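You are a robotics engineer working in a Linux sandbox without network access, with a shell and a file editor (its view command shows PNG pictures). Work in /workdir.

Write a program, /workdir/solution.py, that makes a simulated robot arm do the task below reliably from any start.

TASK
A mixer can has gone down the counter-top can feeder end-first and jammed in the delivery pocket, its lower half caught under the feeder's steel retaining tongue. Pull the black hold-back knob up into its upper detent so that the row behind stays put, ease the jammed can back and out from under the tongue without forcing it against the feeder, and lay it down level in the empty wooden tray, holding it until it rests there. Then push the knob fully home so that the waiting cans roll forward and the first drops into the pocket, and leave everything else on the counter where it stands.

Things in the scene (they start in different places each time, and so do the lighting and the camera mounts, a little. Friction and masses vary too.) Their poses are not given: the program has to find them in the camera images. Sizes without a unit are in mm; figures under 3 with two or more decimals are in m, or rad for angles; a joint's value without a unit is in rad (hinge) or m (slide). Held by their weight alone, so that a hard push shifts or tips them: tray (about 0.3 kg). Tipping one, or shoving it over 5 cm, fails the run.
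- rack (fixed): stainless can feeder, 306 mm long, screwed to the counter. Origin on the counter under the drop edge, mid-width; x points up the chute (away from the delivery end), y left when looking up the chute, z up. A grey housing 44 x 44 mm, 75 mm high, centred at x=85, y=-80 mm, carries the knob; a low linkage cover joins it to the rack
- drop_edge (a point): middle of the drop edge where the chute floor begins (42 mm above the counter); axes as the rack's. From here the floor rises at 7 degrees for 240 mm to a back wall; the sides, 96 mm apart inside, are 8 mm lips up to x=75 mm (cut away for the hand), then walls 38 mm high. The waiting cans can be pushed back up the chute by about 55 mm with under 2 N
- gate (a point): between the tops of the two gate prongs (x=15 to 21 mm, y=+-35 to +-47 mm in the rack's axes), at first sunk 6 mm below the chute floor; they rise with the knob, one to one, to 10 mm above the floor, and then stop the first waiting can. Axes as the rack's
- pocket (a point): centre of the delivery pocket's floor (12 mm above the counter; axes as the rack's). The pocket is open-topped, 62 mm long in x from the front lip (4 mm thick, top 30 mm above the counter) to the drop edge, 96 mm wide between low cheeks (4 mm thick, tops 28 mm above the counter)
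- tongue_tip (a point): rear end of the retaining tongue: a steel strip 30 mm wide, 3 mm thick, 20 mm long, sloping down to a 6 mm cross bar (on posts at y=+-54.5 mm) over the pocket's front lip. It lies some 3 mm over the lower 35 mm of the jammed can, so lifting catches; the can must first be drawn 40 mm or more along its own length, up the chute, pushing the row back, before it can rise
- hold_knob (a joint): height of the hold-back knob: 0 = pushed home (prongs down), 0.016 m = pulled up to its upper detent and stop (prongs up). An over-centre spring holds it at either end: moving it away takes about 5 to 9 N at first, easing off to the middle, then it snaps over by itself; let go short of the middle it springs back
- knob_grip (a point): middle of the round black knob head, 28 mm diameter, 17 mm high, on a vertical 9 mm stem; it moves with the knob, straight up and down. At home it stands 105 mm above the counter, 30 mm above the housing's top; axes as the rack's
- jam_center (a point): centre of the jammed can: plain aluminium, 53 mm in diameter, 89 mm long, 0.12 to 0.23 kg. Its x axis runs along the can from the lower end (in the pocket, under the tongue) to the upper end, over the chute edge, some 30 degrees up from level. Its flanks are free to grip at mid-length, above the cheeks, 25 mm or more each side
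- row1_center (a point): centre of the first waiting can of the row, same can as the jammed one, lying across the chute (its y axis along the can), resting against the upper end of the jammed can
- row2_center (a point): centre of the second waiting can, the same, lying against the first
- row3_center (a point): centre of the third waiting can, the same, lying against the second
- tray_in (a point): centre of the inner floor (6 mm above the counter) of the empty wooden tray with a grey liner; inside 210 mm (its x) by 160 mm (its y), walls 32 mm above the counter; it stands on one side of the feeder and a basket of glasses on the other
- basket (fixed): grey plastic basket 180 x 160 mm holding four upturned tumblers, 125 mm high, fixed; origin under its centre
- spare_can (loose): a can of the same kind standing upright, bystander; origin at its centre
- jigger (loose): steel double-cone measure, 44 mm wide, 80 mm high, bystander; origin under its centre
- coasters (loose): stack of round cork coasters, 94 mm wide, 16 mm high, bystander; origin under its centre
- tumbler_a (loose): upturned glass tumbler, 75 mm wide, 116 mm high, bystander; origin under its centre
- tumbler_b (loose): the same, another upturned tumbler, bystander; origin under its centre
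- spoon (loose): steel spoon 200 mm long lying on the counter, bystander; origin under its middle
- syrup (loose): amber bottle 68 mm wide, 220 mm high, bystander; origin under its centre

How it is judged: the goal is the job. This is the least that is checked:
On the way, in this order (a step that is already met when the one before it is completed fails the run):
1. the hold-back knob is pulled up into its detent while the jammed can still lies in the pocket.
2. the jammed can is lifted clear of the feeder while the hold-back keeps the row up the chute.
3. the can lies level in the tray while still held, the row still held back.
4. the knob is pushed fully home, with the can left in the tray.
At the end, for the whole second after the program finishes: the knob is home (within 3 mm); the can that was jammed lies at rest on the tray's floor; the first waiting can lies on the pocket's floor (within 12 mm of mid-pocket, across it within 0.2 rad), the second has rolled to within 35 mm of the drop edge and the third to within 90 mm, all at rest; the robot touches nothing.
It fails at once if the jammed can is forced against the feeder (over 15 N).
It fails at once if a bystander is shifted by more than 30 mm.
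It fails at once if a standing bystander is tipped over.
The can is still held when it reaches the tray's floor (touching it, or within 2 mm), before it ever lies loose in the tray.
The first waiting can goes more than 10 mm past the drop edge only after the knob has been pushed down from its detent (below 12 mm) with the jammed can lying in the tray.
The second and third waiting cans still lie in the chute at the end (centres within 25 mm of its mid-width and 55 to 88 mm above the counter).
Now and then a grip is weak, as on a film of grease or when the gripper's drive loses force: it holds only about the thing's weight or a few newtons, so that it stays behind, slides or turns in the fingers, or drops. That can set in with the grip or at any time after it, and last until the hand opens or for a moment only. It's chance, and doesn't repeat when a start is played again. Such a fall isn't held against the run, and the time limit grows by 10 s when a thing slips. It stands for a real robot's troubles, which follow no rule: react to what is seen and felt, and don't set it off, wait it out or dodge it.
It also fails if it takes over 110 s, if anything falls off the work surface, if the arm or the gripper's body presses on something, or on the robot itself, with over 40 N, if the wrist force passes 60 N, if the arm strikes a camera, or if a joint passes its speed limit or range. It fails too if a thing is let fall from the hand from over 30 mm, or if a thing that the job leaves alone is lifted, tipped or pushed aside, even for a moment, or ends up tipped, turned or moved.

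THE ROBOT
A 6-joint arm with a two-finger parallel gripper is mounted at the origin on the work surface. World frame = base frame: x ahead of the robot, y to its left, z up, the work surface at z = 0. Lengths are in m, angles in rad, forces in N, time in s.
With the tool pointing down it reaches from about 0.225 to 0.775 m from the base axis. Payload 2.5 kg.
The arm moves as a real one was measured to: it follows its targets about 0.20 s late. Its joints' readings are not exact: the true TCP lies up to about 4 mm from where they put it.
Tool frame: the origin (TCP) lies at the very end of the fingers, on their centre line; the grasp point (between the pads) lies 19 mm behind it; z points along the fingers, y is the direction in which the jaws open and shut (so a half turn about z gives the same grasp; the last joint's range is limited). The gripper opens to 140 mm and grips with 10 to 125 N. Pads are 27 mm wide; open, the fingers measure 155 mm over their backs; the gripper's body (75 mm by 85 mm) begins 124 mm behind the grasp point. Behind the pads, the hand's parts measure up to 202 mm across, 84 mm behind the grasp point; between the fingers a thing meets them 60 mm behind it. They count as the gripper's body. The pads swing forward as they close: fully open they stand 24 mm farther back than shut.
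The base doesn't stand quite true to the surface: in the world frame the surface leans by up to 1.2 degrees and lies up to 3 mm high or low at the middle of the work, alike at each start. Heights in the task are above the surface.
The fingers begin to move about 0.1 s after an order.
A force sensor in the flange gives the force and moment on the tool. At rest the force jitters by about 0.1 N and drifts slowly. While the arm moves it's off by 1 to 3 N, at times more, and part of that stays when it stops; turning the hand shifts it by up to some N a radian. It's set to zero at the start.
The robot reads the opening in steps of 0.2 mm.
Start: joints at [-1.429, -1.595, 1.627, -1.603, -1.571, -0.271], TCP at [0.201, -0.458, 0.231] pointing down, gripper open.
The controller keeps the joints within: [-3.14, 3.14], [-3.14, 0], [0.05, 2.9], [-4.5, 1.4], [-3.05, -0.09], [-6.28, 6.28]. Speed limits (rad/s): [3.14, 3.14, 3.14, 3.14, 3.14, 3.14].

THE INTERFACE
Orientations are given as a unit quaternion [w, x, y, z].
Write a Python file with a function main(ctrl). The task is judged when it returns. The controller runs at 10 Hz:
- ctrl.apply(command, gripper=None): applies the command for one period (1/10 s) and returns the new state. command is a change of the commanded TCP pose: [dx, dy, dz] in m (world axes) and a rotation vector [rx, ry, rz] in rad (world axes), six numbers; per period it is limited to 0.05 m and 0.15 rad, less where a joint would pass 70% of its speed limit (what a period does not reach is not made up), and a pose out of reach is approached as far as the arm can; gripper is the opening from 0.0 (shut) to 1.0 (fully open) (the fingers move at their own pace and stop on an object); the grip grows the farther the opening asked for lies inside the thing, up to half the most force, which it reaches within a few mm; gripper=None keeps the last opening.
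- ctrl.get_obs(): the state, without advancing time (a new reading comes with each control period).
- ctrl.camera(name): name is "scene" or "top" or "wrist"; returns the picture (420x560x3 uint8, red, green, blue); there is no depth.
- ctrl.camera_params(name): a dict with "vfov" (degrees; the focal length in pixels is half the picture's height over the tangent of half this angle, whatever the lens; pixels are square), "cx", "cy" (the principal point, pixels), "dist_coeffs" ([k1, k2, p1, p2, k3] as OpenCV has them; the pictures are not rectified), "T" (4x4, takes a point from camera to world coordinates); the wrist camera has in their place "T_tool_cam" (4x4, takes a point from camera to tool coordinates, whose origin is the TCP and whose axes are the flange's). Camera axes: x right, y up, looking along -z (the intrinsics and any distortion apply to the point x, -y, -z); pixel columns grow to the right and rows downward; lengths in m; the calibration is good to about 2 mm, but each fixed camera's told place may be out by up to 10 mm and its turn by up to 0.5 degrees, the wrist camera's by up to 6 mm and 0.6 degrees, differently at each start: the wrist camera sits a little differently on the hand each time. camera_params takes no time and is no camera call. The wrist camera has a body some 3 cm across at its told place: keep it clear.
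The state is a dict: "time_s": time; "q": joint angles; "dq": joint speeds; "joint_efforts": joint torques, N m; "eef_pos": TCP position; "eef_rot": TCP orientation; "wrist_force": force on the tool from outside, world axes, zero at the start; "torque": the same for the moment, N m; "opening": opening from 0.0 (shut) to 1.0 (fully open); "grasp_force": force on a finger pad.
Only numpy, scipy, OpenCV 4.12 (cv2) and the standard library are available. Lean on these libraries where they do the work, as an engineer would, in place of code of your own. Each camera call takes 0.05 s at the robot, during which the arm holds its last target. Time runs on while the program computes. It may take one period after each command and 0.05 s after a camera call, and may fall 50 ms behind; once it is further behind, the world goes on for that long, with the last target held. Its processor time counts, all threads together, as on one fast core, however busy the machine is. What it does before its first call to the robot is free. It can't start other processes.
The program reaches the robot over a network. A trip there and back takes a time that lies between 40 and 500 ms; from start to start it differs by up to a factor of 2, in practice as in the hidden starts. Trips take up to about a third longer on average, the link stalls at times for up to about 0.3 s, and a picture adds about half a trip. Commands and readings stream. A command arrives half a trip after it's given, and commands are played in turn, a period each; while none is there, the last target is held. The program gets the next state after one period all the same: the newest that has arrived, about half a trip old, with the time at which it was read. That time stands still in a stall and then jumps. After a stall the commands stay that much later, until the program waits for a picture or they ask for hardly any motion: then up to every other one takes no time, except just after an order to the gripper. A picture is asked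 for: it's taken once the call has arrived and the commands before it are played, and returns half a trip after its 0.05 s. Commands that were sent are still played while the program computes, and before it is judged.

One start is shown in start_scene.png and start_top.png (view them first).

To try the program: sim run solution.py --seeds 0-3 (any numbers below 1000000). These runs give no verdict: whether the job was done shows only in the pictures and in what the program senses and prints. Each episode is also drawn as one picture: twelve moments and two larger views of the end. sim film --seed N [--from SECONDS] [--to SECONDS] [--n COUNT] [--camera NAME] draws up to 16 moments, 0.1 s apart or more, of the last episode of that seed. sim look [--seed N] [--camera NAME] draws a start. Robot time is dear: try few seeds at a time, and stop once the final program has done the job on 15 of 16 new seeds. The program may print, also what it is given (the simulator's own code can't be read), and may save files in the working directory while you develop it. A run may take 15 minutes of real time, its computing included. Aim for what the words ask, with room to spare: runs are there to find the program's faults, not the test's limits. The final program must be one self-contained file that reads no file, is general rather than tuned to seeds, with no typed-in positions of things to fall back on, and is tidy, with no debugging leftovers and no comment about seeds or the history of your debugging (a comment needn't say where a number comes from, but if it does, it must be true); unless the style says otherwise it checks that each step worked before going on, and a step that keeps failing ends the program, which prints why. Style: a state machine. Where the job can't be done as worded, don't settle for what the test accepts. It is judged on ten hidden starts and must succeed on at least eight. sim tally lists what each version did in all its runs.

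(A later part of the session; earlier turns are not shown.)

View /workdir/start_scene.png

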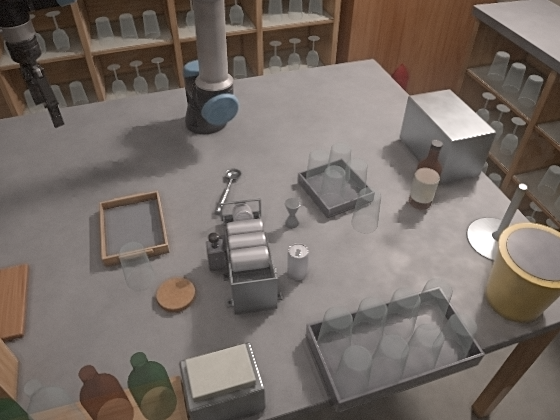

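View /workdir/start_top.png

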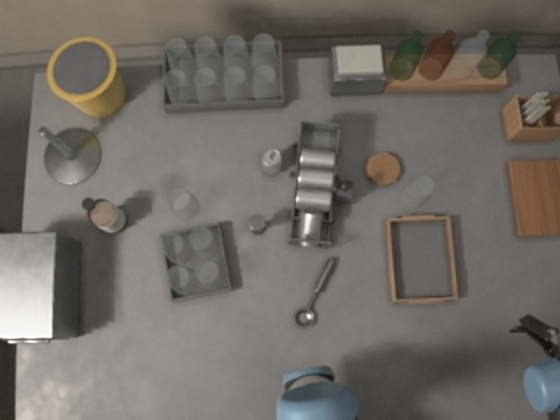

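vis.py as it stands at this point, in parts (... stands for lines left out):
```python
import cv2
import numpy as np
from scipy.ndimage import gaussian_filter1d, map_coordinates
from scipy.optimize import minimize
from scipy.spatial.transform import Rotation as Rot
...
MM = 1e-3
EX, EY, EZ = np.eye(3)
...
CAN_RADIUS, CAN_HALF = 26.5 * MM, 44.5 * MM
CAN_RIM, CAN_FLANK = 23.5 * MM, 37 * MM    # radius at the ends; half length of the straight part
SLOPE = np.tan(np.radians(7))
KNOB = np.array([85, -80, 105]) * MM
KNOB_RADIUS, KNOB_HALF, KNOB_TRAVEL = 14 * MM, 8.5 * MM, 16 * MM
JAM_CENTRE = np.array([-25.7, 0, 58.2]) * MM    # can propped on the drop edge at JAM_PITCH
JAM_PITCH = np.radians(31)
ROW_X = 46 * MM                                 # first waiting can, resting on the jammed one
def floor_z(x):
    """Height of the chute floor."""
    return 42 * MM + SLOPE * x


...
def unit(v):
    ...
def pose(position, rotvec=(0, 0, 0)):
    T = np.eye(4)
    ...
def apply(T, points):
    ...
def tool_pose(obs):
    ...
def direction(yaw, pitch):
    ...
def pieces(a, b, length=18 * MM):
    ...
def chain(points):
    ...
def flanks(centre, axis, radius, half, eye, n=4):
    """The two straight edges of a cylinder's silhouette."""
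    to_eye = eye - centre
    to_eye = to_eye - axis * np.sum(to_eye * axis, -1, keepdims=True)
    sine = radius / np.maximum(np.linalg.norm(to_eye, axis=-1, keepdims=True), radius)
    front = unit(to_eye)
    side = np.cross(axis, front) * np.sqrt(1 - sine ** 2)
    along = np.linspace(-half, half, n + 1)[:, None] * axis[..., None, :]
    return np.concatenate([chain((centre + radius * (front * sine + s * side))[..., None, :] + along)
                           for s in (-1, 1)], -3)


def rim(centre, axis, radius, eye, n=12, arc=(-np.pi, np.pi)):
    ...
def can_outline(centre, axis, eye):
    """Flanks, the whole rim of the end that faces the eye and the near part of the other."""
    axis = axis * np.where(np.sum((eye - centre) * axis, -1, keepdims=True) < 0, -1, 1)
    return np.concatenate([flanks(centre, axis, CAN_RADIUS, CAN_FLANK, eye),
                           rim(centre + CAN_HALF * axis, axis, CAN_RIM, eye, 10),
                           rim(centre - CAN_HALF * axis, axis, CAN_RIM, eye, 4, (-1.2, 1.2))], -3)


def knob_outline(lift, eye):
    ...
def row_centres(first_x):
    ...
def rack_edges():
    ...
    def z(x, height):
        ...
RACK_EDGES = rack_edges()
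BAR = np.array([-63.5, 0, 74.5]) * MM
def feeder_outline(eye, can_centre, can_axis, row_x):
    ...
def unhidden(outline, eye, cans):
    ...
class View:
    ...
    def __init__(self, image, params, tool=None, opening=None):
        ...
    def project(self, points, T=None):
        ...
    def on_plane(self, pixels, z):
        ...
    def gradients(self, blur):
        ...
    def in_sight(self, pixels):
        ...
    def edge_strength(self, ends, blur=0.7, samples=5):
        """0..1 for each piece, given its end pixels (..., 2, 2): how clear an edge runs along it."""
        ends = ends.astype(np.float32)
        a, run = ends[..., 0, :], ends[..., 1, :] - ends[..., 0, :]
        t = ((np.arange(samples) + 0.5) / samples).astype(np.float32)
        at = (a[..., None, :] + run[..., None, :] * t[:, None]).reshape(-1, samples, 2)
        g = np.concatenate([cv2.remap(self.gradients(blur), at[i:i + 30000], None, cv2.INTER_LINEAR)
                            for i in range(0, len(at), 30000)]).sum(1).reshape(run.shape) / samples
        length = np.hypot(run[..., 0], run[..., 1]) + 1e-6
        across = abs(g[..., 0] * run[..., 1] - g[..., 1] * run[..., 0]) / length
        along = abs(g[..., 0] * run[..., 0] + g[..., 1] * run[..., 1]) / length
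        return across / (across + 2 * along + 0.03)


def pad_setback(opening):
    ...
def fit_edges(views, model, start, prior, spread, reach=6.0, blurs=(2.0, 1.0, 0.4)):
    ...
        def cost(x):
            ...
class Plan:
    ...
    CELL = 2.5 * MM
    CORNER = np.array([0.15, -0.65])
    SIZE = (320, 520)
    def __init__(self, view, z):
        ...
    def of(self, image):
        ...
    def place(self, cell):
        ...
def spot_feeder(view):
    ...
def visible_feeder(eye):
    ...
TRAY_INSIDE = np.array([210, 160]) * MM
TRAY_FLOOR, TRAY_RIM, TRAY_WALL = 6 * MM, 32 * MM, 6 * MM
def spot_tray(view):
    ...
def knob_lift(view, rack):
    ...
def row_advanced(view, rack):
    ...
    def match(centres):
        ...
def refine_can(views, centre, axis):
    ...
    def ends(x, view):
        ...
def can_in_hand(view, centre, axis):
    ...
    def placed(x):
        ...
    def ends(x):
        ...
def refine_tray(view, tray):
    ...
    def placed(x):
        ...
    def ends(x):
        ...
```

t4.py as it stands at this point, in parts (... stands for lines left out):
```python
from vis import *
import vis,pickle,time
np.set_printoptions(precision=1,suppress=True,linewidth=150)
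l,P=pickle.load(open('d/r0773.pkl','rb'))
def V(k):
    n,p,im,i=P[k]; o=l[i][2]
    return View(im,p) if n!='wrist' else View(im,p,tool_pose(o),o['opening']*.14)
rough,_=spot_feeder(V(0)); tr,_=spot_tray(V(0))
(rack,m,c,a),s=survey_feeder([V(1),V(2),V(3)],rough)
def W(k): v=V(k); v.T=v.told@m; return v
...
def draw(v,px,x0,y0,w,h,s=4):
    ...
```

```bash
cd /workdir; cat > solution.py <<'E'
"""Clear a jammed can from a counter-top can feeder.

The overhead camera finds the feeder and the tray. A model of the feeder's edges,
fitted to three wrist views, then gives its exact pose, the can's pose and the wrist
camera's mounting error. A state machine (class Job) raises the knob, draws the can
out, lays it in the tray and pushes the knob home, checking each step by sight or touch.
"""
import cv2
import numpy as np
from scipy.ndimage import gaussian_filter1d, map_coordinates
from scipy.optimize import least_squares, minimize
from scipy.spatial.transform import Rotation as Rot

cv2.setNumThreads(1)

MM = 1e-3
EX, EY, EZ = np.eye(3)

# ---------------------------------------------------------------- dimensions
# Points on the feeder are in the rack's own axes.

CAN_RADIUS, CAN_HALF = 26.5 * MM, 44.5 * MM
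CAN_RIM, CAN_FLANK = 23 * MM, 37 * MM      # radius at the ends; half length of the straight part
JAM_CENTRE = np.array([-25.7, 0, 58.2]) * MM
JAM_PITCH = np.radians(31)
ROW_X = 46 * MM                            # first waiting can, resting on the jammed one
ROW_HELD_X = 42 * MM                       # the same, resting on the prongs
SLOPE = np.tan(np.radians(7))
BAR = np.array([-63.5, 0, 74.5]) * MM
TONGUE_TIP = np.array([-47, 0, 80]) * MM
KNOB = np.array([85, -80, 105]) * MM
KNOB_RADIUS, KNOB_HALF, KNOB_TRAVEL = 14 * MM, 8.5 * MM, 16 * MM
TRAY_HALF = np.array([105, 80]) * MM       # inside
TRAY_FLOOR, TRAY_RIM, TRAY_WALL = 6 * MM, 32 * MM, 6 * MM
FULL_OPENING = 140 * MM


def floor_z(x):
    """Height of the chute floor."""
    return 42 * MM + SLOPE * x


def row_centres(first_x):
    x = first_x + np.arange(3) * 2 * CAN_RADIUS / np.hypot(1, SLOPE)
    return np.stack([x, 0 * x, floor_z(x) + CAN_RADIUS * np.hypot(1, SLOPE)], -1)


def pad_setback(opening):
    """About how far the fingertips stand behind the TCP at an opening."""
    return 24 * MM * (opening / FULL_OPENING) ** 2.5


# ------------------------------------------------------------------ geometry

def unit(v):
    return v / (np.linalg.norm(v, axis=-1, keepdims=True) + 1e-12)


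def pose(position, rotvec=(0, 0, 0)):
    T = np.eye(4)
    T[:3, :3] = Rot.from_rotvec(rotvec).as_matrix()
    T[:3, 3] = position
    return T


def turn(yaw):
    return pose((0, 0, 0), yaw * EZ)


def apply(T, points):
    return points @ T[:3, :3].T + T[:3, 3]


def into(T, points):
    """Points in the axes of frame T."""
    return (points - T[:3, 3]) @ T[:3, :3]


def direction(yaw, pitch):
    yaw, pitch = np.broadcast_arrays(yaw, pitch)
    return np.stack([np.cos(yaw) * np.cos(pitch), np.sin(yaw) * np.cos(pitch), np.sin(pitch)], -1)


def angles(axis):
    """Yaw and pitch of a unit vector."""
    return np.arctan2(axis[1], axis[0]), np.arcsin(np.clip(axis[2], -1, 1))


def hand(frame, position, yaw=0.0, pitch=0.0):
    """Tool pose in a frame: fingers downward, jaws level, the camera's side along direction(yaw, pitch)."""
    return frame @ pose(position, Rot.from_euler("ZYX", [yaw, -pitch, np.pi]).as_rotvec())


def rest_height(pitch):
    """Height of a can's centre above its lowest point."""
    return CAN_RADIUS * np.cos(pitch) + CAN_HALF * abs(np.sin(pitch))


def over_feeder(points, margin=0.0):
    """Whether points (rack axes) lie over the feeder or its knob housing."""
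    x, y = points[..., 0], points[..., 1]
    return (((abs(x - 89 * MM) < 155 * MM + margin) & (abs(y) < 54 * MM + margin))
            | ((abs(x - KNOB[0]) < 22 * MM + margin) & (abs(y - KNOB[1]) < 22 * MM + margin)))


def beyond_tray(points):
    """How far points (tray axes) lie outside the tray's inner walls; negative inside."""
    return np.max(abs(points[..., :2]) - TRAY_HALF, -1)


def draw_needed(centre, axis):
    """How far a can (rack axes) must move up its own axis until its lower end has passed the tongue."""
    to_tip = TONGUE_TIP - centre
    above = to_tip @ np.cross(axis, EY)
    if axis[0] < 0 or not 0 < above < 2 * CAN_RADIUS or abs(centre[1]) > 48 * MM:
        return 0.0
    return max(0.0, to_tip @ axis + CAN_HALF)


# ------------------------------------------------------------------ outlines
# An outline is an array (..., n, 2, 3) of short straight pieces.

def chain(points):
    return np.stack([points[..., :-1, :], points[..., 1:, :]], -2)


def line(a, b):
    return chain(np.linspace(a, b, max(1, round(np.linalg.norm(np.subtract(b, a)) / (18 * MM))) + 1))


def flanks(centre, axis, radius, half, eye, n=4):
    """The two straight edges of a cylinder's silhouette."""
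    to_eye = eye - centre
    to_eye = to_eye - axis * np.sum(to_eye * axis, -1, keepdims=True)
    sine = radius / np.maximum(np.linalg.norm(to_eye, axis=-1, keepdims=True), radius)
    front = unit(to_eye)
    side = np.cross(axis, front) * np.sqrt(1 - sine ** 2)
    along = np.linspace(-half, half, n + 1)[:, None] * axis[..., None, :]
    return np.concatenate([chain((centre + radius * (front * sine + s * side))[..., None, :] + along)
                           for s in (-1, 1)], -3)


def arc(centre, axis, radius, eye, n, start, stop):
    """Part of a circle about the axis; angle 0 is the point nearest the eye."""
    side = unit(np.cross(axis, eye - centre))
    front = np.cross(side, axis)
    t = np.linspace(start, stop, n + 1)[:, None]
    return chain(centre[..., None, :] + radius * (np.cos(t) * front[..., None, :] + np.sin(t) * side[..., None, :]))


def can_outline(centre, axis, eye):
    """Flanks, the whole rim of the end that faces the eye and the near part of the other."""
    axis = axis * np.where(np.sum((eye - centre) * axis, -1, keepdims=True) < 0, -1, 1)
    return np.concatenate([flanks(centre, axis, CAN_RADIUS - 0.3 * MM, CAN_FLANK, eye),
                           arc(centre + CAN_HALF * axis, axis, CAN_RIM, eye, 10, -np.pi, np.pi),
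                           arc(centre - CAN_HALF * axis, axis, CAN_RIM, eye, 4, -1.2, 1.2)], -3)


def knob_outline(lift, eye):
    centre = KNOB + np.multiply.outer(lift, EZ)
    axis = np.broadcast_to(EZ, centre.shape)
    return np.concatenate([arc(centre + 7 * MM * EZ, axis, 13 * MM, eye, 8, np.pi / 2, 3 * np.pi / 2),
                           arc(centre - 5 * MM * EZ, axis, 13 * MM, eye, 6, -np.pi / 2, np.pi / 2)], -3)


def rack_edges():
    """The feeder's sharp edges that show from above."""
    def z(x, height):
        return floor_z(x * MM) / MM + height

    edges = [((64, y, 74), (106, y, 74)) for y in (-101, -59)]                   # knob housing
    edges += [((x, -101, 74), (x, -59, 74)) for x in (63.5, 106.5)]
    edges += [((x, -48, 30), (x, 48, 30)) for x in (-66, -62)]                   # front lip
    edges += [((x, -52, 122), (x, 52, 122)) for x in (240, 244)]                 # back wall
    edges += [((-47, -15, 80), (-47, 15, 80))]                                   # tongue
    for y in (-52, -48, 48, 52):
        edges += [((75, y, z(75, 38)), (238, y, z(238, 38))),                    # walls
                  ((0, y, z(0, 8)), (75, y, z(75, 8))),                          # lips
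                  ((-62, y, 28), (0, y, 28))]                                    # cheeks
    return np.concatenate([line(*np.array(edge) * MM) for edge in edges])


RACK_EDGES = rack_edges()


def rack_outline(eye, row_x):
    row = [flanks(c, EY, CAN_RADIUS, CAN_FLANK, eye) for c in row_centres(row_x)]
    return np.concatenate([RACK_EDGES, flanks(BAR, EY, 3 * MM, 54 * MM, eye, 6), *row])


def jam_outline(eye, centre, axis, row_x):
    """The feeder as it is found: knob home, can jammed."""
    return np.concatenate([rack_outline(eye, row_x), knob_outline(0.0, eye), can_outline(centre, axis, eye)])


def unhidden(outline, eye, row_x, can=None):
    """Which pieces the feeder, the row and one more can (centre, axis) leave in sight."""
    start = outline.mean(-2)
    p = start[:, None] + unit(eye - start)[:, None] * np.arange(3, 130, 2.0)[:, None] * MM
    x, y, z = np.moveaxis(p, -1, 0)
    side = floor_z(x) + np.where(x > 75 * MM, 38 * MM, 8 * MM)
    solid = (x > 0) & (x < 240 * MM) & (abs(y) < 52 * MM) & (z < np.where(abs(y) > 48 * MM, side, floor_z(x)))
    solid |= (abs(x - KNOB[0]) < 22 * MM) & (abs(y - KNOB[1]) < 22 * MM) & (z < 74 * MM)
    cans = [(c, EY) for c in row_centres(row_x)] + ([can] if can else [])
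    cylinders = [(c, a, CAN_RADIUS - MM, CAN_HALF - MM) for c, a in cans]
    cylinders += [(KNOB, EZ, 12 * MM, 5 * MM), (BAR, EY, 2.7 * MM, 57 * MM)]
    for centre, axis, radius, half in cylinders:
        along = (p - centre) @ axis
        solid |= (abs(along) < half) & (np.sum((p - centre) ** 2, -1) - along ** 2 < radius ** 2)
    return ~solid.any(1)


# -------------------------------------------------------------------- vision

class View:
    """A picture with its camera; `tool` and `opening` describe the hand for a wrist picture."""

    def __init__(self, image, params, tool=None, opening=None, mount=np.eye(4)):
        self.image, self.tool, self.opening = image, tool, opening
        focal = image.shape[0] / 2 / np.tan(np.radians(params["vfov"]) / 2)
        self.K = np.array([[focal, 0, params["cx"]], [0, focal, params["cy"]], [0, 0, 1]])
        self.distortion = np.asarray(params["dist_coeffs"], float)
        self.T = np.asarray(params["T"]) if tool is None else tool @ params["T_tool_cam"] @ mount
        self.eye = self.T[:3, 3]
        self.log = np.log(cv2.cvtColor(image, cv2.COLOR_RGB2GRAY).astype(np.float32) + 20)
        self.heed = np.ones(self.log.shape, np.float32)
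        self._gradients = {}

    def project(self, points, mount=np.eye(4)):
        q = into(self.T @ mount, points)
        n = q[..., :2] * [1, -1] / np.maximum(-q[..., 2:], 0.02)
        r2 = np.minimum(n[..., :1] ** 2 + n[..., 1:] ** 2, 1.5)
        k1, k2, p1, p2, k3 = self.distortion
        scale = 1 + r2 * (k1 + r2 * (k2 + r2 * k3)) + 2 * (p2 * n[..., :1] + p1 * n[..., 1:])
        return (n * scale + r2 * [p2, p1]) * self.K[0, 0] + self.K[:2, 2]

    def on_plane(self, pixels, z):
        n = cv2.undistortPoints(np.asarray(pixels, float).reshape(-1, 1, 2), self.K, self.distortion)[:, 0]
        rays = np.c_[n[:, 0], -n[:, 1], -np.ones(len(n))] @ self.T[:3, :3].T
        return self.eye + rays * ((z - self.eye[2]) / rays[:, 2:])

    def in_sight(self, pixels):
        """Inside the wrist picture and not behind the fingers."""
        u, v = pixels[..., 0], pixels[..., 1]
        y, z = self.opening / 2, -pad_setback(self.opening)
        left, right = self.project(apply(self.tool, np.array([[14 * MM, -y, z], [14 * MM, y, z]])))
        between = (u > left[0] + 8) & (u < right[0] - 8) & (v < left[1] + 90)
        return (u > 4) & (u < self.image.shape[1] - 5) & (v > 4) & ((v < left[1] - 8) | between)

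    def disregard(self, outline):
        """Play down the edges of something known."""
        cv2.polylines(self.heed, list(np.round(self.project(outline)).astype(np.int32)), False, 0.15, 3)
        self._gradients.clear()

    def gradients(self, blur):
        if blur not in self._gradients:
            fine = cv2.GaussianBlur(self.log, (0, 0), 0.6)
            g = np.dstack([cv2.Sobel(fine, cv2.CV_32F, *order) * self.heed for order in ((1, 0), (0, 1))])
            self._gradients[blur] = cv2.GaussianBlur(g, (0, 0), np.sqrt(blur ** 2 - 0.6 ** 2)) * (blur / 8)
        return self._gradients[blur]

    def edge_strength(self, ends, blur=0.7, samples=5):
        """0..1 for each piece, given its end pixels (..., 2, 2): how clear an edge runs along it."""
        ends = ends.astype(np.float32)
        a, run = ends[..., 0, :], ends[..., 1, :] - ends[..., 0, :]
        t = ((np.arange(samples) + 0.5) / samples).astype(np.float32)
        at = (a[..., None, :] + run[..., None, :] * t[:, None]).reshape(-1, samples, 2)
        g = np.concatenate([cv2.remap(self.gradients(blur), at[i:i + 30000], None, cv2.INTER_LINEAR)
                            for i in range(0, len(at), 30000)]).mean(1).reshape(run.shape)
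        length = np.hypot(run[..., 0], run[..., 1]) + 1e-6
        across = abs(g[..., 0] * run[..., 1] - g[..., 1] * run[..., 0]) / length
        along = abs(g[..., 0] * run[..., 0] + g[..., 1] * run[..., 1]) / length
        return across / (across + 2 * along + 0.03)


def fit_edges(views, model, start, prior, spread, blurs=(2.0, 1.0, 0.4)):
    """Adjust a model's parameters until its outline lies on the pictures' edges; returns them and a score.

    model(parameters) gives the pieces' end pixels, one array per view. Each piece's edge
    strength is tabulated across it, and their sum is maximised, coarse to fine, under a
    Gaussian prior with mean `prior` and deviation `spread`.
    """
    reach, pitch = 6.0, 0.25
    offsets = np.arange(-reach, reach + pitch / 2, pitch)[:, None, None]
    base = model(start)
    normals = [unit((e[:, 1] - e[:, 0])[:, ::-1] * [1, -1]) for e in base]
    table = np.concatenate([v.edge_strength(e[:, None] + n[:, None, None] * offsets)
                            for v, e, n in zip(views, base, normals) if len(e)])

    def shifts(x):
        return np.concatenate([np.sum((m - e).mean(1) * n, -1) for m, e, n in zip(model(x), base, normals)])

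    jacobian = np.stack([shifts(start + 0.01 * d) / 0.01 for d in np.diag(spread)], 1)
    whiten = np.linalg.inv(np.linalg.cholesky(0.2 * jacobian.T @ jacobian + np.eye(len(start)))).T
    bias = (start - prior) / spread

    def cost(x, strength, slope):
        step = whiten @ x
        at = [np.arange(len(table)), (jacobian @ step + reach) / pitch]
        value = map_coordinates(strength, at, order=1, mode="nearest").sum()
        pull = map_coordinates(slope, at, order=1) @ jacobian
        return 0.5 * np.sum((step + bias) ** 2) - value, (step + bias - pull) @ whiten

    x = np.zeros(len(start))
    for blur in blurs:
        strength = gaussian_filter1d(table, blur / pitch, axis=1, mode="nearest")
        result = minimize(cost, x, (strength, np.gradient(strength, pitch, axis=1)),
                          jac=True, method="L-BFGS-B", options={"maxiter": 30})
        x = result.x
    return start + spread * (whiten @ x), -result.fun / len(table)


def best_shift(view, outline, frame, reach, mount=np.eye(4)):
    """An outline's end pixels after the small turn and the shift (up to `reach` pixels) that fit best."""
    steps = np.arange(-reach, reach + 0.1, 1.5)
    shifts = np.stack(np.meshgrid(steps, steps), -1).reshape(-1, 1, 1, 2)
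    ends = np.concatenate([view.project(apply(frame @ turn(yaw), outline), mount) + shifts
                           for yaw in np.radians([-3, -1.5, 0, 1.5, 3])])
    return ends[view.edge_strength(ends, 1.0, 3).mean(-1).argmax()]


class Plan:
    """The arm's work area in the overhead picture, resampled onto a level plane."""
    CELL = 2.5 * MM
    CORNER = np.array([0.15, -0.65])
    SIZE = (320, 520)

    def __init__(self, view, z):
        grid = np.moveaxis(np.indices(self.SIZE), 0, -1) * self.CELL + self.CORNER
        self.points = np.dstack([grid, np.full(self.SIZE, z)])
        self.pixels = view.project(self.points).astype(np.float32)

    def of(self, image):
        return cv2.remap(image, self.pixels, None, cv2.INTER_LINEAR, borderMode=cv2.BORDER_REPLICATE)

    def peak(self, values):
        """The highest value and its x and y."""
        _, value, _, (j, i) = cv2.minMaxLoc(values)
        return value, *self.points[i, j, :2]


def spot_feeder(view):
    """Rough pose of the feeder, and a score, from the overhead picture: a match of edge directions."""
    height, margin, bins = 75 * MM, 120, 18
    plan = Plan(view, height)
    smooth = cv2.GaussianBlur(plan.of(view.log), (0, 0), 0.8)
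    gx, gy = (cv2.Sobel(smooth, cv2.CV_32F, *order) / 8 for order in ((0, 1), (1, 0)))
    size = np.hypot(gx, gy)
    maps = np.stack([((gy * np.cos(a) - gx * np.sin(a)) / (size + 1e-6)) ** 2
                     for a in np.arange(bins, dtype=np.float32) * np.pi / bins]) ** 4
    maps = (maps - maps.mean(0)) * (size / (size + 0.02))
    maps = [np.pad(cv2.GaussianBlur(m, (0, 0), 0.8), margin) for m in maps]
    middle = view.on_plane(view.K[:2, 2], 0.0)[0]
    can = JAM_CENTRE, direction(0, JAM_PITCH)
    matches = []
    for yaw in np.radians(np.arange(-45, 46, 2.5)):
        rack = pose(middle, yaw * EZ)
        eye = into(rack, view.eye)
        outline = jam_outline(eye, *can, ROW_X)
        outline = apply(rack, outline[unhidden(outline, eye, ROW_X, can)])
        flat = (view.on_plane(view.project(outline), height) - middle).reshape(-1, 2, 3)[..., :2]
        run = flat[:, 1] - flat[:, 0]
        which = np.round(np.arctan2(run[:, 1], run[:, 0]) / np.pi * bins).astype(int) % bins
        total = np.zeros(Plan.SIZE, np.float32)
        for k, (i, j) in zip(which, np.round(flat.mean(1) / Plan.CELL).astype(int) + margin):
            total += maps[k][i:i + Plan.SIZE[0], j:j + Plan.SIZE[1]]
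        matches.append((*plan.peak(total / len(flat)), yaw))
    score, x, y, yaw = max(matches)
    return pose((x, y, 0), yaw * EZ), score


def spot_tray(view):
    """Rough pose of the tray, and a score, from the overhead picture: a wood-coloured frame of its size."""
    plan, half = Plan(view, TRAY_RIM), 64
    red, _, blue = np.moveaxis(plan.of(view.image).astype(np.float32), -1, 0)
    warmth = (red - blue) / (red + blue + 20)
    wood = np.pad(np.clip((warmth - np.median(warmth)) / 0.2, 0, 1), half)
    grid = (np.moveaxis(np.indices((2 * half + 1,) * 2), 0, -1) - half) * Plan.CELL
    matches = []
    for yaw in np.radians(np.arange(-90, 90, 3)):
        outside = beyond_tray(grid @ turn(yaw)[:2, :2])
        frame = np.exp(-0.5 * ((outside - TRAY_WALL / 2) / (4 * MM)) ** 2)
        around = (outside < 25 * MM) & (frame < 0.05)
        template = (frame / frame.sum() - around / around.sum()).astype(np.float32)
        matches.append((*plan.peak(cv2.matchTemplate(wood, template, cv2.TM_CCORR)), yaw))
    score, x, y, yaw = max(matches)
    return pose((x, y, 0), yaw * EZ), score


def spot_newcomer(before, after, rack):
    """Where, off the feeder, something can-sized has appeared between two overhead pictures, or None."""
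    plan = Plan(before, CAN_RADIUS)
    change = cv2.GaussianBlur(plan.of(after.log) - plan.of(before.log), (0, 0), 1.0)
    change = np.minimum(abs(change - np.median(change)), 0.3)
    change[over_feeder(into(rack, plan.points), 22 * MM)] = 0
    amount, x, y = plan.peak(cv2.GaussianBlur(change, (0, 0), 20 * MM / Plan.CELL))
    print("DBG change", amount, x, y)
    return np.array([x, y, 0]) if amount > 0.05 else None


def survey_feeder(views, rough):
    """Fit the feeder to several wrist views.

    Returns (rack pose, camera mounting error, can centre, can axis) and a score. Parameters:
    the rack's position (3), lean (2) and yaw; the camera's shift (3) and turn (3); the can's
    offset (3), yaw and pitch; the row's offset along the chute.
    """
    prior = np.r_[rough[:3, 3], 0, 0, angles(rough[:3, 0])[0], np.zeros(12)]
    spread = np.r_[0.02, 0.02, 0.004, 0.012, 0.012, 0.1, [0.003] * 3, [0.006] * 3,
                   0.002, 0.005, 0.002, 0.05, 0.025, 0.004]

    def parts(x):
        rack = pose(x[:3], (x[3], x[4], 0)) @ turn(x[5])
        return rack, pose(x[6:9], x[9:12]), JAM_CENTRE + x[12:15], direction(x[15], JAM_PITCH + x[16])

    def scene(x, view):
        rack, mount, centre, axis = parts(x)
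        eye = into(rack, (view.T @ mount)[:3, 3])
        outline = jam_outline(eye, centre, axis, ROW_X + x[17])
        return outline, eye, view.project(apply(rack, outline), mount)

    def seen(x, view):
        outline, eye, ends = scene(x, view)
        return unhidden(outline, eye, ROW_X + x[17], parts(x)[2:]) & view.in_sight(ends).all(1)

    def unscaled(scaled):
        return prior + spread * np.r_[scaled, np.zeros(6)]

    def misfit(scaled):
        rack, mount = parts(unscaled(scaled))[:2]
        return np.concatenate([scaled] + [(view.project(apply(rack, outline), mount) - ends).ravel() / 4
                                          for view, outline, ends in matches])

    x, matches = prior, []
    for view in views:
        rack, mount = parts(x)[:2]
        outline = scene(x, view)[0][seen(x, view)]
        matches.append((view, outline[::4], best_shift(view, outline, rack, 15 if matches else 27, mount)[::4]))
        x = unscaled(least_squares(misfit, np.zeros(12), loss="soft_l1", max_nfev=8).x)
    for _ in range(2):
        used = [seen(x, view) for view in views]
        x, score = fit_edges(views, lambda x: [scene(x, v)[2][k] for v, k in zip(views, used)], x, prior, spread)
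    return parts(x), score


def survey_tray(view, rough):
    """The tray's pose, and a score, from a wrist view along it; the hand hides its near half."""
    edges = []
    for (x, y), z in ((TRAY_HALF, TRAY_FLOOR), (TRAY_HALF, TRAY_RIM), (TRAY_HALF + TRAY_WALL, TRAY_RIM)):
        edges += [line((0, -y, z), (x, -y, z)), line((0, y, z), (x, y, z)), line((x, -y, z), (x, y, z))]
    outline = np.concatenate(edges)
    zero, spread = np.zeros(4), np.array([0.02, 0.02, 0.005, 0.1])

    def placed(x):
        return rough @ pose(x[:3], x[3] * EZ)

    def ends(x):
        return view.project(apply(placed(x), outline))

    found = best_shift(view, outline, rough, 27)
    x = least_squares(lambda x: np.r_[(ends(x) - found).ravel(), x / spread], zero, x_scale=spread).x
    for _ in range(2):
        x, score = fit_edges([view], lambda x: [ends(x)], x, zero, spread)
    return placed(x), score


def knob_lift(view, rack):
    """Height of the knob above home, from a wrist view that sees it at a slant."""
    lifts = np.arange(-4, 20.1, 0.5) * MM
    ends = view.project(apply(rack, knob_outline(lifts, into(rack, view.eye))))
    return lifts[view.edge_strength(ends).mean(-1).argmax()]


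def row_end(view, rack):
    """x of the last can in the chute: where the edges before, between and behind two cans all show."""
    eye = into(rack, view.eye)
    places = np.arange(-10, 110, 0.5) * MM
    centres = np.array([row_centres(x)[:2] for x in places])
    outline = flanks(centres, np.broadcast_to(EY, centres.shape), CAN_RADIUS, CAN_FLANK, eye)
    strength = view.edge_strength(view.project(apply(rack, outline)), 1.0).reshape(-1, 4, 4).mean(-1)
    return centres[np.log(strength + 0.02).sum(-1).argmax(), 1, 0]


def can_in_hand(view, centre, axis):
    """The held can's centre and axis in tool axes: the given ones, unless others fit clearly better.

    Between flat pads it can only slide in their plane and turn about their normal.
    """
    eye = into(view.tool, view.eye)

    def placed(x):
        cos, sin = np.cos(x[..., 3:]), np.sin(x[..., 3:])
        return centre + x[..., :3], axis * cos + np.cross(EY, axis) * sin + EY * axis[1] * (1 - cos)

    def ends(x):
        return view.project(apply(view.tool, can_outline(*placed(x), eye)))

    def polish(x, spread):
        return fit_edges([view], lambda x: [ends(x)], x, x, np.array(spread), blurs=(1.0, 0.4))

    grid = np.stack(np.meshgrid(np.arange(-54, 21, 1.5) * MM, 0.0, np.arange(-9, 16, 3) * MM,
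                                np.radians(np.arange(-60, 61, 6))), -1).reshape(-1, 4)
    _, as_gripped = polish(np.zeros(4), [0.0015, 0.002, 0.0015, 0.02])
    x, moved = polish(grid[view.edge_strength(ends(grid), 1.0, 3).mean(-1).argmax()], [0.003, 0.002, 0.003, 0.06])
    print("DBG inhand", x * [1e3, 1e3, 1e3, 57.3], round(as_gripped, 2), round(moved, 2))
    return placed(x * [1, 0, 1, 1]) if moved > as_gripped + 0.07 else (centre, axis)


def search_can(views, frame, guesses, possible):
    """A loose can's centre and axis in a frame, and a score, by hill climbing from many guesses.

    A guess is (x, y, z, yaw, pitch); possible(guesses) tells which ones may be considered.
    """
    random = np.random.default_rng(0)

    def ends(x, view):
        return view.project(apply(frame, can_outline(x[..., :3], direction(x[..., 3], x[..., 4]), into(frame, view.eye))))

    def match(x, blur):
        return np.mean([v.edge_strength(ends(x, v), blur, 3).mean(-1) for v in views], 0) * possible(x)

    best = guesses[possible(guesses)]
    step = np.array([4 * MM, 4 * MM, 4 * MM, 0.12, 0.12])
    for keep, blur, scale in ((150, 2.0, 1.0), (60, 1.4, 0.6), (20, 1.0, 0.3)):
        best = best[np.argsort(-match(best, blur))[:keep]]
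        for _ in range(4):
            tries = best[:, None] + random.normal(size=(keep, 16, 5)) * step * scale
            tries[:, 0] = best
            best = tries[np.arange(keep), match(tries, blur).argmax(1)]
    x = best[match(best, 1.0).argmax()]
    x, score = fit_edges(views, lambda x: [ends(x, v) for v in views], x, x, step, blurs=(1.0, 0.4))
    print("DBG search", x * [1e3, 1e3, 1e3, 57.3, 57.3], round(score, 2))
    axis = direction(*x[3:])
    return x[:3], axis * np.copysign(1, axis[2]), score


# ----------------------------------------------------------------------- arm

class Arm:
    """Keeps the commanded tool pose and streams it to the controller. Speeds are peak values in m/s."""
    PERIOD = 0.1
    TURN_SPEED = 1.25

    def __init__(self, ctrl):
        self.ctrl = ctrl
        self.obs = ctrl.get_obs()
        self.target = self.tool
        self.jaws = FULL_OPENING          # the opening asked for
        self.mount = np.eye(4)            # the wrist camera's mounting error
        self.zero = np.zeros(3)

    @property
    def tool(self):
        return pose(self.obs["eef_pos"], Rot.from_quat(np.roll(self.obs["eef_rot"], -1)).as_rotvec())

    @property
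    def opening(self):
        return self.obs["opening"] * FULL_OPENING

    @property
    def force(self):
        """Outside force on the tool since the last tare, world axes."""
        return np.asarray(self.obs["wrist_force"]) - self.zero

    def step(self, shift=np.zeros(3), rotvec=np.zeros(3)):
        self.target = pose(self.target[:3, 3] + shift, rotvec) @ pose((0, 0, 0), Rot.from_matrix(self.target[:3, :3]).as_rotvec())
        self.obs = self.ctrl.apply(np.r_[shift, rotvec], float(np.clip(self.jaws / FULL_OPENING, 0, 1)))

    def wait(self, periods):
        for _ in range(periods):
            self.step()

    def settle(self):
        """Wait until the readings show the arm at rest at its target."""
        for _ in range(15):
            self.step()
            if np.linalg.norm(self.obs["eef_pos"] - self.target[:3, 3]) < MM and np.max(np.abs(self.obs["dq"])) < 0.01:
                return

    def move(self, goal, speed=0.4, stop=lambda: False):
        """Move smoothly along a straight line; False if stop() cut it short."""
        shift = goal[:3, 3] - self.target[:3, 3]
        rotvec = Rot.from_matrix(goal[:3, :3] @ self.target[:3, :3].T).as_rotvec()
        distance = np.linalg.norm(shift)
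        duration = max(1.5 * distance / speed, 1.5 * np.linalg.norm(rotvec) / self.TURN_SPEED, 2 * np.sqrt(distance), 0.2)
        t = np.linspace(0, 1, int(np.ceil(duration / self.PERIOD)) + 1)
        for share in np.diff(3 * t ** 2 - 2 * t ** 3):
            self.step(shift * share, rotvec * share)
            if stop():
                return False
        return True

    def shift(self, by, speed=0.4, stop=lambda: False):
        return self.move(pose(by) @ self.target, speed, stop)

    def press(self, along, distance, force):
        """Creep along a direction until it is resisted with `force`; False if it never is."""
        stride = 0.35 * MM
        for _ in range(int(distance / stride)):
            self.step(along * stride)
            if -self.force @ along > force:
                self.step(self.obs["eef_pos"] - self.target[:3, 3])
                return True
        return False

    def set_jaws(self, opening):
        """Order an opening and wait until the fingers have reached it or stopped on something."""
        self.jaws = opening
        for count in range(20):
            before = self.opening
            self.step()
            if abs(self.opening - opening) < 0.5 * MM or (count >= 5 and abs(self.opening - before) < 0.1 * MM):
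                return

    def mean_force(self):
        readings = []
        for _ in range(3):
            self.step()
            readings.append(self.force)
        return np.mean(readings, 0)

    def tare(self):
        self.settle()
        self.zero = self.zero + self.mean_force()

    def look(self):
        self.settle()
        image = self.ctrl.camera("wrist")
        self.step()
        return View(image, self.ctrl.camera_params("wrist"), self.tool, self.opening, self.mount)

    def overhead(self):
        return View(self.ctrl.camera("top"), self.ctrl.camera_params("top"))


# ------------------------------------------------------------- state machine

class GiveUp(Exception):
    """The job cannot go on; the message says why."""


class Job:
    """Each state is a method that does one step, checks it and returns the next state."""
    MAX_SETBACKS = 3                 # of one kind
    SLANT_VIEW = (np.array([-90, 0, 150]) * MM, 0.0, JAM_PITCH)
    DOWN_VIEW = (np.array([-10, 0, 160]) * MM, 0.0, 0.0)
    CROSS_VIEW = (np.array([50, 0, 170]) * MM, -np.pi / 2, 0.0)
    CARRY_HEIGHT = 170 * MM          # of the can's centre: clears the knob and the glasses
    GRIP_DEPTH = 11 * MM             # of the fingertips beyond the can's axis
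    SQUEEZE = 9 * MM                 # opening asked for inside a thing, for a firm grip
    TONGUE_MARGIN = 10 * MM

    def __init__(self, ctrl):
        self.arm = Arm(ctrl)
        self.home = self.arm.target
        self.setbacks = {}
        self.first_picture = None
        self.rack = self.tray = None     # poses
        self.can = None                  # centre and axis, rack axes, while it lies somewhere
        self.held = None                 # centre and axis, tool axes, while it is in the hand
        self.width = None                # of the can between the pads
        self.drawn = 0.0                 # how far the present grip has drawn it

    def run(self):
        state = self.find_things
        try:
            while state:
                print(f"{self.arm.obs['time_s']:5.1f} s  {state.__name__}")
                state = state()
            print("done: the can lies in the tray, the knob is home and the row has moved up")
        except GiveUp as reason:
            print(f"stopped: {reason}")

    def setback(self, reason, state):
        """Note a step that did not work and name the state that mends it."""
        self.setbacks[reason] = self.setbacks.get(reason, 0) + 1
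        if self.setbacks[reason] > self.MAX_SETBACKS:
            raise GiveUp(f"{reason}, {self.setbacks[reason]} times over")
        print(f"         {reason}")
        return state

    def view_feeder(self, viewpoint):
        self.arm.jaws = FULL_OPENING
        self.arm.move(hand(self.rack, *viewpoint))
        return self.arm.look()

    def rise(self, height, speed=0.4, stop=lambda: False):
        return self.arm.shift(max(0.0, height - self.arm.target[2, 3]) * EZ, speed, stop)

    def bumped(self):
        return np.linalg.norm(self.arm.force) > 8

    def dropped(self):
        return self.arm.opening < self.width - 0.8 * self.SQUEEZE

    # Looking

    def find_things(self):
        self.arm.move(self.home)
        self.first_picture = self.arm.overhead()
        self.rack, rack_score = spot_feeder(self.first_picture)
        self.tray, tray_score = spot_tray(self.first_picture)
        print("DBG find", rack_score, tray_score)
        if rack_score < 0.15 or tray_score < 0.25:
            return self.setback("the feeder or the tray is not in the overhead picture", self.find_things)
        return self.survey

    def survey(self):
        views = [self.view_feeder(v) for v in (self.SLANT_VIEW, self.DOWN_VIEW, self.CROSS_VIEW)]
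        (rack, mount, *self.can), score = survey_feeder(views, self.rack)
        print("DBG survey", round(score, 3), rack[:3, 3] * 1e3, (rack - self.rack)[:3, 3] * 1e3, Rot.from_matrix(rack[:3, :3]).as_rotvec() * 57.3, mount[:3, 3] * 1e3, self.can[0] * 1e3, np.degrees(angles(self.can[1])))
        if score < 0.42:
            self.rise(self.home[2, 3])
            return self.setback("the feeder's model does not fit the wrist pictures", self.find_things)
        # The overhead camera's error, now known at the feeder, also applies to the tray.
        self.tray = rack @ np.linalg.inv(self.rack) @ self.tray
        self.rack, self.arm.mount = rack, mount
        return self.raise_knob

    # The knob, up

    def raise_knob(self):
        """Grip the head with the jaws along the chute, clear of the row, and pull it up."""
        arm, up = self.arm, self.rack[:3, 2]
        above = hand(self.rack, KNOB + 45 * MM * EZ, -np.pi / 2)
        arm.jaws = 52 * MM
        arm.move(above)
        arm.tare()
        if not arm.move(hand(self.rack, KNOB - 13 * MM * EZ, -np.pi / 2), 0.08, self.bumped):
            arm.move(above)
            return self.setback("the fingers met something on the way to the knob", self.survey)
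        arm.set_jaws(2 * KNOB_RADIUS + 3 * MM)
        arm.set_jaws(2 * KNOB_RADIUS - 1.5 * MM)
        across = arm.target[:3, 1]
        for _ in range(12):              # the knob cannot give way, so the hand centres itself on it
            side_force = arm.force @ across
            if abs(side_force) < 2.5:
                break
            arm.step(across * np.clip(0.03 * side_force, -0.4, 0.4) * MM)
        arm.set_jaws(2 * KNOB_RADIUS - 6 * MM)
        print("DBG knob grip", arm.force @ arm.target[:3, :3], arm.opening * 1e3, arm.obs["grasp_force"])
        arm.shift((KNOB_TRAVEL - MM) * up, 0.02, lambda: np.linalg.norm(arm.force) > 25)
        arm.settle()
        print("DBG knob pulled", arm.force @ arm.target[:3, :3], arm.opening * 1e3, arm.obs["grasp_force"])
        arm.set_jaws(52 * MM)
        arm.move(hand(self.rack, KNOB + 60 * MM * EZ, -np.pi / 2))
        return self.check_knob_up

    def check_knob_up(self):
        lift = knob_lift(self.view_feeder(self.SLANT_VIEW), self.rack)
        print("DBG lift", lift)
        if lift < KNOB_TRAVEL - 4 * MM:
            return self.setback("the knob did not stay up", self.raise_knob)
        return self.grip_can

    # The can

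    def choose_grip(self):
        """Hand yaw and pitch (rack axes) and the can's width between the pads.

        The grip is on the flanks, or on the ends if the can has rolled up against something.
        """
        centre, axis = self.can
        yaw, pitch = angles(axis)
        options = [(yaw, pitch, CAN_RADIUS)]
        if pitch > np.radians(75):
            options = [(y, np.pi / 2, CAN_RADIUS) for y in np.radians([0, 45, -45, 90])]
        elif pitch < np.radians(12):
            options.append((yaw + np.pi / 2, 0.0, CAN_HALF))

        def blocked(option):
            yaw, _, half = option
            fingers = np.array([[x, s * (half + y), 0] for x in (-0.014, 0, 0.014) for y in (0.004, 0.012, 0.02) for s in (-1, 1)])
            fingers = apply(pose(centre, yaw * EZ), fingers)
            if over_feeder(centre):
                return np.mean((fingers[:, 0] > ROW_HELD_X - CAN_RADIUS) & (centre[2] < 115 * MM))
            on_wall = abs(beyond_tray(into(self.tray, apply(self.rack, fingers))) - TRAY_WALL / 2) < TRAY_WALL
            return np.mean(on_wall | over_feeder(fingers))

        yaw, pitch, half = min(options, key=blocked)
        if np.cos(yaw) < 0:
            yaw, pitch = yaw - np.copysign(np.pi, yaw), -pitch
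        return yaw, np.clip(pitch, -np.pi / 4, np.pi / 4), 2 * half

    def grip_can(self):
        arm = self.arm
        centre, axis = self.can
        yaw, pitch, self.width = self.choose_grip()
        back = direction(yaw, pitch + np.pi / 2)
        grip = centre - back * (self.GRIP_DEPTH + pad_setback(self.width))
        above = hand(self.rack, grip + back * 65 * MM, yaw, pitch)
        arm.jaws = self.width + 22 * MM
        if not over_feeder(centre):
            arm.move(hand(self.rack, np.r_[(grip + back * 65 * MM)[:2], self.CARRY_HEIGHT], yaw, pitch))
        arm.move(above)
        arm.tare()
        if not arm.move(hand(self.rack, grip, yaw, pitch), 0.08, self.bumped):
            arm.move(above)
            return self.setback("the fingers met something on the way to the can", self.find_can)
        arm.settle()
        to_tool = np.linalg.inv(arm.target) @ self.rack
        self.held = apply(to_tool, centre) + 0.6 * MM * EZ, to_tool[:3, :3] @ axis
        arm.set_jaws(self.width + 3 * MM)
        arm.set_jaws(self.width - 0.7 * MM)
        # The pads swing forward as they tighten, so the hand backs off meanwhile
        # and ends with the can floating between its support and the tongue.
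        for _ in range(4):
            arm.step(-arm.target[:3, 2] * 0.45 * MM)
            arm.jaws -= (self.SQUEEZE - 0.7 * MM) / 4
        arm.wait(5)
        self.drawn = 0.0
        print("DBG can grip", arm.force @ arm.target[:3, :3], arm.opening * 1e3, arm.obs["grasp_force"])
        if self.dropped() or arm.opening > self.width + 4 * MM:
            return self.setback("the fingers did not close on the can", self.find_can)
        return self.draw_can if draw_needed(centre, axis) else self.lift_can

    def can_in_rack(self):
        """The held can's centre and upward axis in the rack's axes."""
        to_rack = np.linalg.inv(self.rack) @ self.arm.target
        axis = to_rack[:3, :3] @ self.held[1]
        return apply(to_rack, self.held[0]), axis * np.copysign(1, axis[2])

    def slide(self, axis, distance):
        """Move the held can along a direction, yielding to side forces; returns how far it went."""
        arm, gone = self.arm, 0.0
        peak = np.zeros(3)
        while gone < distance - 1e-6 and not self.dropped():
            resistance = -arm.force @ axis
            side = arm.force + resistance * axis
            peak = np.maximum(peak, abs(arm.force @ arm.target[:3, :3]))
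            if resistance > 8 or np.linalg.norm(side) > 10:
                break
            excess = max(0.0, np.linalg.norm(side) - 3.5)
            stride = min(1.3 * MM / (1 + excess), 0.5 * MM + gone / 4, distance - gone)
            arm.step(axis * stride + unit(side) * excess * 0.02 * MM)
            gone += stride
        print("DBG slide", gone * 1e3, peak, arm.obs["grasp_force"])
        return gone

    def draw_can(self):
        """Draw the can up its own axis, pushing the row back, and look whether it came along."""
        centre, axis = self.can_in_rack()
        self.drawn = self.slide(self.rack[:3, :3] @ axis, draw_needed(centre, axis) + self.TONGUE_MARGIN)
        view = self.arm.look()
        if self.dropped():
            return self.setback("the can slipped out of the hand", self.find_can)
        gripped, self.held = self.held, can_in_hand(view, *self.held)
        slid = np.linalg.norm(self.held[0] - gripped[0])
        centre, now = self.can_in_rack()
        short = draw_needed(centre - now * self.TONGUE_MARGIN / 2, now) > 0
        if short or (slid > 4 * MM and now @ axis > np.cos(np.radians(5))):
            return self.setback("the can did not come out from under the tongue", self.put_back)
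        return self.lift_can

    def put_back(self):
        """Return the can most of the way, so that it slides gently back when let go."""
        centre, _ = self.can_in_rack()
        start, axis = self.can
        self.slide(-self.rack[:3, :3] @ axis, min(self.drawn, (centre - start) @ axis) - 12 * MM)
        self.arm.settle()
        return self.find_can

    def lift_can(self):
        """Straight up, slowly at first so that the row follows the can's underside down to the prongs."""
        arm = self.arm
        start = arm.target
        in_feeder = over_feeder(self.can_in_rack()[0])

        def caught():
            return self.bumped() or self.dropped()

        free = arm.shift(40 * MM * EZ, 0.04 if in_feeder else 0.1, caught)
        if not free and not self.dropped():
            arm.move(start, 0.04)
            return self.setback("the can caught on something as it rose", self.find_can)
        if not (free and self.rise(self.CARRY_HEIGHT + self.held[0][2], 0.2, self.dropped)):
            return self.setback("the can slipped out of the hand", self.find_can)
        return self.carry_can

    def over_tray(self, height):
        """Tool pose that holds the can level with its centre at a height over the tray's middle."""
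        centre, axis = self.held
        pitch = 0.0 if abs(axis[1]) > 0.7 else np.arctan(axis[2] / axis[0])
        # A hand that has to lean does so towards the robot, away from the glasses behind the tray.
        level = hand(self.tray, height * EZ, np.pi if pitch < -0.3 else 0.0, pitch)
        return level @ pose(-centre)

    def carry_can(self):
        arm = self.arm
        hover = 85 * MM
        if not (arm.move(self.over_tray(self.CARRY_HEIGHT), 0.3, self.dropped)
                and arm.move(self.over_tray(hover), 0.2, self.dropped)):
            return self.setback("the can slipped out of the hand", self.find_can)
        view = arm.look()
        if self.dropped():
            return self.setback("the can slipped out of the hand", self.find_can)
        facing = turn(0.0 if arm.target[:3, 0] @ self.tray[:3, 0] > 0 else np.pi)
        tray, score = survey_tray(view, self.tray @ facing)
        print("DBG tray", round(score, 2), (tray - self.tray)[:3, 3] * 1e3, tray[:3, 3] * 1e3)
        if score < 0.4:
            return self.setback("the tray's model does not fit the wrist picture", self.carry_can)
        self.tray = tray @ facing
        self.held = can_in_hand(view, *self.held)
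        return self.lay_can

    def lay_can(self):
        """Lower the can until the floor bears it, let it settle flat in an eased grip, then let go."""
        arm, down = self.arm, -self.tray[:3, 2]
        resting = TRAY_FLOOR + CAN_RADIUS
        arm.move(self.over_tray(resting + 25 * MM), 0.15, self.dropped)
        arm.tare()
        if not self.dropped():
            arm.move(self.over_tray(resting + 7 * MM), 0.03, lambda: self.dropped() or self.bumped())
        if self.dropped():
            return self.setback("the can slipped out of the hand", self.find_can)
        touched = arm.press(down, 14 * MM, 2.5)
        print("DBG touch", touched, into(self.tray, apply(arm.target, self.held[0]))[2] * 1e3 - 32.5, arm.force)
        if self.dropped():
            return self.setback("the can slipped out of the hand", self.find_can)
        arm.set_jaws(self.width - 0.7 * MM)
        if touched:
            t2 = arm.press(down, 7 * MM, 4.5)
            print("DBG flat", t2, into(self.tray, apply(arm.target, self.held[0]))[2] * 1e3 - 32.5, arm.force, arm.obs["grasp_force"])
        arm.wait(4)
        arm.set_jaws(self.width + 3 * MM)
        arm.set_jaws(self.width + 22 * MM)
        arm.shift(-60 * MM * arm.target[:3, 2], 0.2)
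        return self.check_can_in_tray

    def check_can_in_tray(self):
        arm = self.arm
        self.rise(120 * MM)
        arm.jaws = FULL_OPENING
        arm.move(hand(self.tray, np.array([-45, 0, 160]) * MM))
        x, y, yaw = np.meshgrid(np.arange(-24, 25, 6) * MM, np.arange(-54, 55, 4) * MM, np.radians([-8, 0, 8, 82, 90, 98]))
        resting = TRAY_FLOOR + CAN_RADIUS
        guesses = np.stack([x, y, 0 * x + resting, yaw, 0 * x], -1).reshape(-1, 5)
        *_, score = search_can([arm.look()], self.tray, guesses,
                               lambda g: (abs(g[..., 2] - resting) < 6 * MM) & (abs(g[..., 4]) < 0.1))
        if score < 0.36:
            return self.setback("the can does not lie in the tray", self.find_can)
        return self.push_knob

    def find_can(self):
        """After a slip: let go, back away and find where the can has come to rest."""
        arm = self.arm
        arm.set_jaws(max(arm.opening, self.width + 22 * MM))
        if arm.target[2, 3] < 120 * MM:
            arm.shift(-70 * MM * arm.target[:3, 2], 0.2)
        self.rise(self.CARRY_HEIGHT)
        near_feeder = over_feeder(into(self.rack, arm.target[:3, 3]), 50 * MM)
        searches = [self.search_feeder, self.search_counter]
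        for search in searches if near_feeder else searches[::-1]:
            self.can = search()
            if self.can:
                return self.grip_can
        return self.setback("the can is nowhere to be seen", self.find_can)

    def search_feeder(self):
        views = [self.view_feeder(v) for v in (self.DOWN_VIEW, self.SLANT_VIEW)]
        for view in views:
            eye = into(self.rack, view.eye)
            outline = rack_outline(eye, ROW_HELD_X)
            view.disregard(apply(self.rack, outline[unhidden(outline, eye, ROW_HELD_X)]))
        random = np.random.default_rng(0)
        anywhere = random.uniform([-0.07, -0.035, 0.038, -0.7, -0.3], [0.09, 0.035, 0.135, 0.7, 1.6], (24000, 5))
        jammed = np.r_[JAM_CENTRE, 0, JAM_PITCH] + random.normal(size=(1000, 5)) * [0.004, 0.006, 0.003, 0.06, 0.05]

        def possible(g):
            spine = g[..., None, :3] + np.array([-0.02, 0, 0.02])[:, None] * direction(g[..., 3], g[..., 4])[..., None, :]
            gaps = np.linalg.norm((spine[..., None, :] - row_centres(ROW_HELD_X))[..., ::2], axis=-1)
            return (gaps.min((-1, -2)) > 2 * CAN_RADIUS - 8 * MM) & (g[..., 2] - rest_height(g[..., 4]) > 7 * MM)

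        centre, axis, score = search_can(views, self.rack, np.r_[anywhere, jammed], possible)
        return (centre, axis) if score > 0.36 else None

    def search_counter(self):
        arm = self.arm
        self.rise(self.home[2, 3])
        arm.jaws = FULL_OPENING
        arm.move(self.home)
        arm.settle()
        spot = spot_newcomer(self.first_picture, arm.overhead(), self.rack)
        if spot is None:
            return None
        spot = into(self.rack, spot) * [1, 1, 0]
        views = []
        for side in (-55, 55):
            arm.move(hand(self.rack, spot + np.array([-60, side, 200]) * MM))
            views.append(arm.look())
        random = np.random.default_rng(0)
        guesses = random.uniform([-0.06, -0.06, 0, 0, 0], [0.06, 0.06, 0.008, np.pi, 0], (14000, 5)) + np.r_[spot, 0, 0]
        guesses[:1000, 4] = np.pi / 2                      # standing
        guesses[1000:4000, 4] = random.uniform(-0.5, 0.5, 3000)   # one end propped up
        guesses[:, 2] += rest_height(guesses[:, 4])
        centre, axis, score = search_can(views, self.rack, guesses,
                                         lambda g: abs(g[..., 2] - rest_height(g[..., 4]) - 3 * MM) < 12 * MM)
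        return (centre, axis) if score > 0.36 else None

    # The knob, home

    def push_knob(self):
        """Press the head down with the shut fingertips until it meets its stop."""
        arm = self.arm
        top = KNOB + KNOB_HALF * EZ
        above = hand(self.rack, top + 50 * MM * EZ)
        arm.jaws = 0.0
        arm.move(above)
        arm.move(hand(self.rack, top + (KNOB_TRAVEL + 6 * MM) * EZ), 0.1)
        arm.tare()
        arm.move(hand(self.rack, top + 6 * MM * EZ), 0.02, lambda: np.linalg.norm(arm.force) > 20)
        arm.settle()
        stopped = arm.press(-self.rack[:3, 2], 12 * MM, 4.0)
        height = (into(self.rack, arm.target[:3, 3]) - top)[2]
        print("DBG push", stopped, height * 1e3, arm.force)
        arm.wait(3)
        arm.move(above)
        if not stopped or height > 6.5 * MM:
            return self.setback("the knob did not reach its stop", self.push_knob)
        return self.check_feeder

    def check_feeder(self):
        view = self.view_feeder(self.DOWN_VIEW)
        print("DBG end", knob_lift(view, self.rack), row_end(view, self.rack))
        if knob_lift(view, self.rack) > KNOB_TRAVEL / 2:
            return self.setback("the knob is not home", self.push_knob)
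        if row_end(view, self.rack) > 90 * MM:
            self.arm.wait(10)
            return self.setback("the row has not rolled forward", self.check_feeder)
        self.arm.wait(10)
        return None


def main(ctrl):
    Job(ctrl).run()
E
cat > t5.py <<'E'
from solution import *
import pickle,time
np.set_printoptions(precision=1,suppress=True,linewidth=150)
l,P=pickle.load(open('d/r0773.pkl','rb'))
def V(k,m=np.eye(4)):
    n,p,im,i=P[k]; o=l[i][2]
    return View(im,p) if n!='wrist' else View(im,p,pose(o["eef_pos"], Rot.from_quat(np.roll(o["eef_rot"], -1)).as_rotvec()),o['opening']*.14,m)
rough,s=spot_feeder(V(0)); tr,s2=spot_tray(V(0)); print(s,s2)
(rack,m,c,a),s=survey_feeder([V(1),V(2),V(3)],rough); print(s,rack[:3,3]*1e3,c*1e3,np.degrees(angles(a)),draw_needed(c,a))
W=lambda k:V(k,m)
print([round(knob_lift(W(k),rack)*1e3,1) for k in (1,2,6,7,9,10,14)], [row_end(W(k),rack) for k in (1,2,14)])
Ti=np.linalg.inv(W(8).tool)@rack; ch,ah=apply(Ti,c),Ti[:3,:3]@a
for k in range(7,14): can_in_hand(W(k),ch,ah)
tr=rack@np.linalg.inv(rough)@tr; print(tr[:3,3]*1e3)
for k in (11,12,13): T,s=survey_tray(W(k),tr); print(T[:3,3]*1e3,s)
x, y, yaw = np.meshgrid(np.arange(-24, 25, 6) * MM, np.arange(-54, 55, 4) * MM, np.radians([-8, 0, 8, 82, 90, 98]))
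g=np.stack([x, y, 0 * x + .0325, yaw, 0 * x], -1).reshape(-1, 5); t=time.time()
search_can([W(13)],T,g,lambda g: (abs(g[..., 2] - .0325) < 6 * MM) & (abs(g[..., 4]) < 0.1)); print(time.time()-t)
j=Job.__new__(Job); j.rack=rack; it=iter([W(2),W(1)]); j.view_feeder=lambda v: next(it); t=time.time(); j.search_feeder(); print(time.time()-t)
E
OMP_NUM_THREADS=1 python3 t5.py
```

```text
0.2893620729446411 0.602257490158081
0.5631290256223023 [590.1 -18.9   1.6] [-26.1   1.6  58.7] [ 0.3 31.4] 0.03775645797774032
[np.float64(-1.0), np.float64(1.5), np.float64(16.5), np.float64(16.0), np.float64(17.0), np.float64(16.5), np.float64(-1.5)] [np.float64(0.09910494603699006), np.float64(0.15160494603699007), np.float64(0.04310494603699006)]
DBG inhand [ -0.2   0.1  15.4 -29.4] 0.5 0.51
DBG inhand [ 1.7  1.5 -0.8 -6.9] 0.47 0.51
DBG inhand [ 1.2  0.  -1.9 -6.4] 0.42 0.41
DBG inhand [-0.4  0.8  0.  -0.4] 0.46 0.46
DBG inhand [-3.2  0.1  3.5 -6.4] 0.42 0.45
DBG inhand [ 5.2  0.3 -3.3 -5.9] 0.43 0.41
DBG inhand [ 18.1   0.4   9.7 -25. ] 0.08 0.37
[ 448.4 -332.8    2.2]
[ 445.2 -331.3    2.6] 0.6349265701084208
[ 443.8 -331.9    3.7] 0.598890815997018
[ 445.7 -330.9    3.4] 0.6463621760360585
DBG search [-0.1  2.1 31.5  1.7 -4.8] 0.57
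0.5829057693481445
DBG search [-25.7   1.4  57.5   0.3  32.4] 0.46
1.3212461471557617
```

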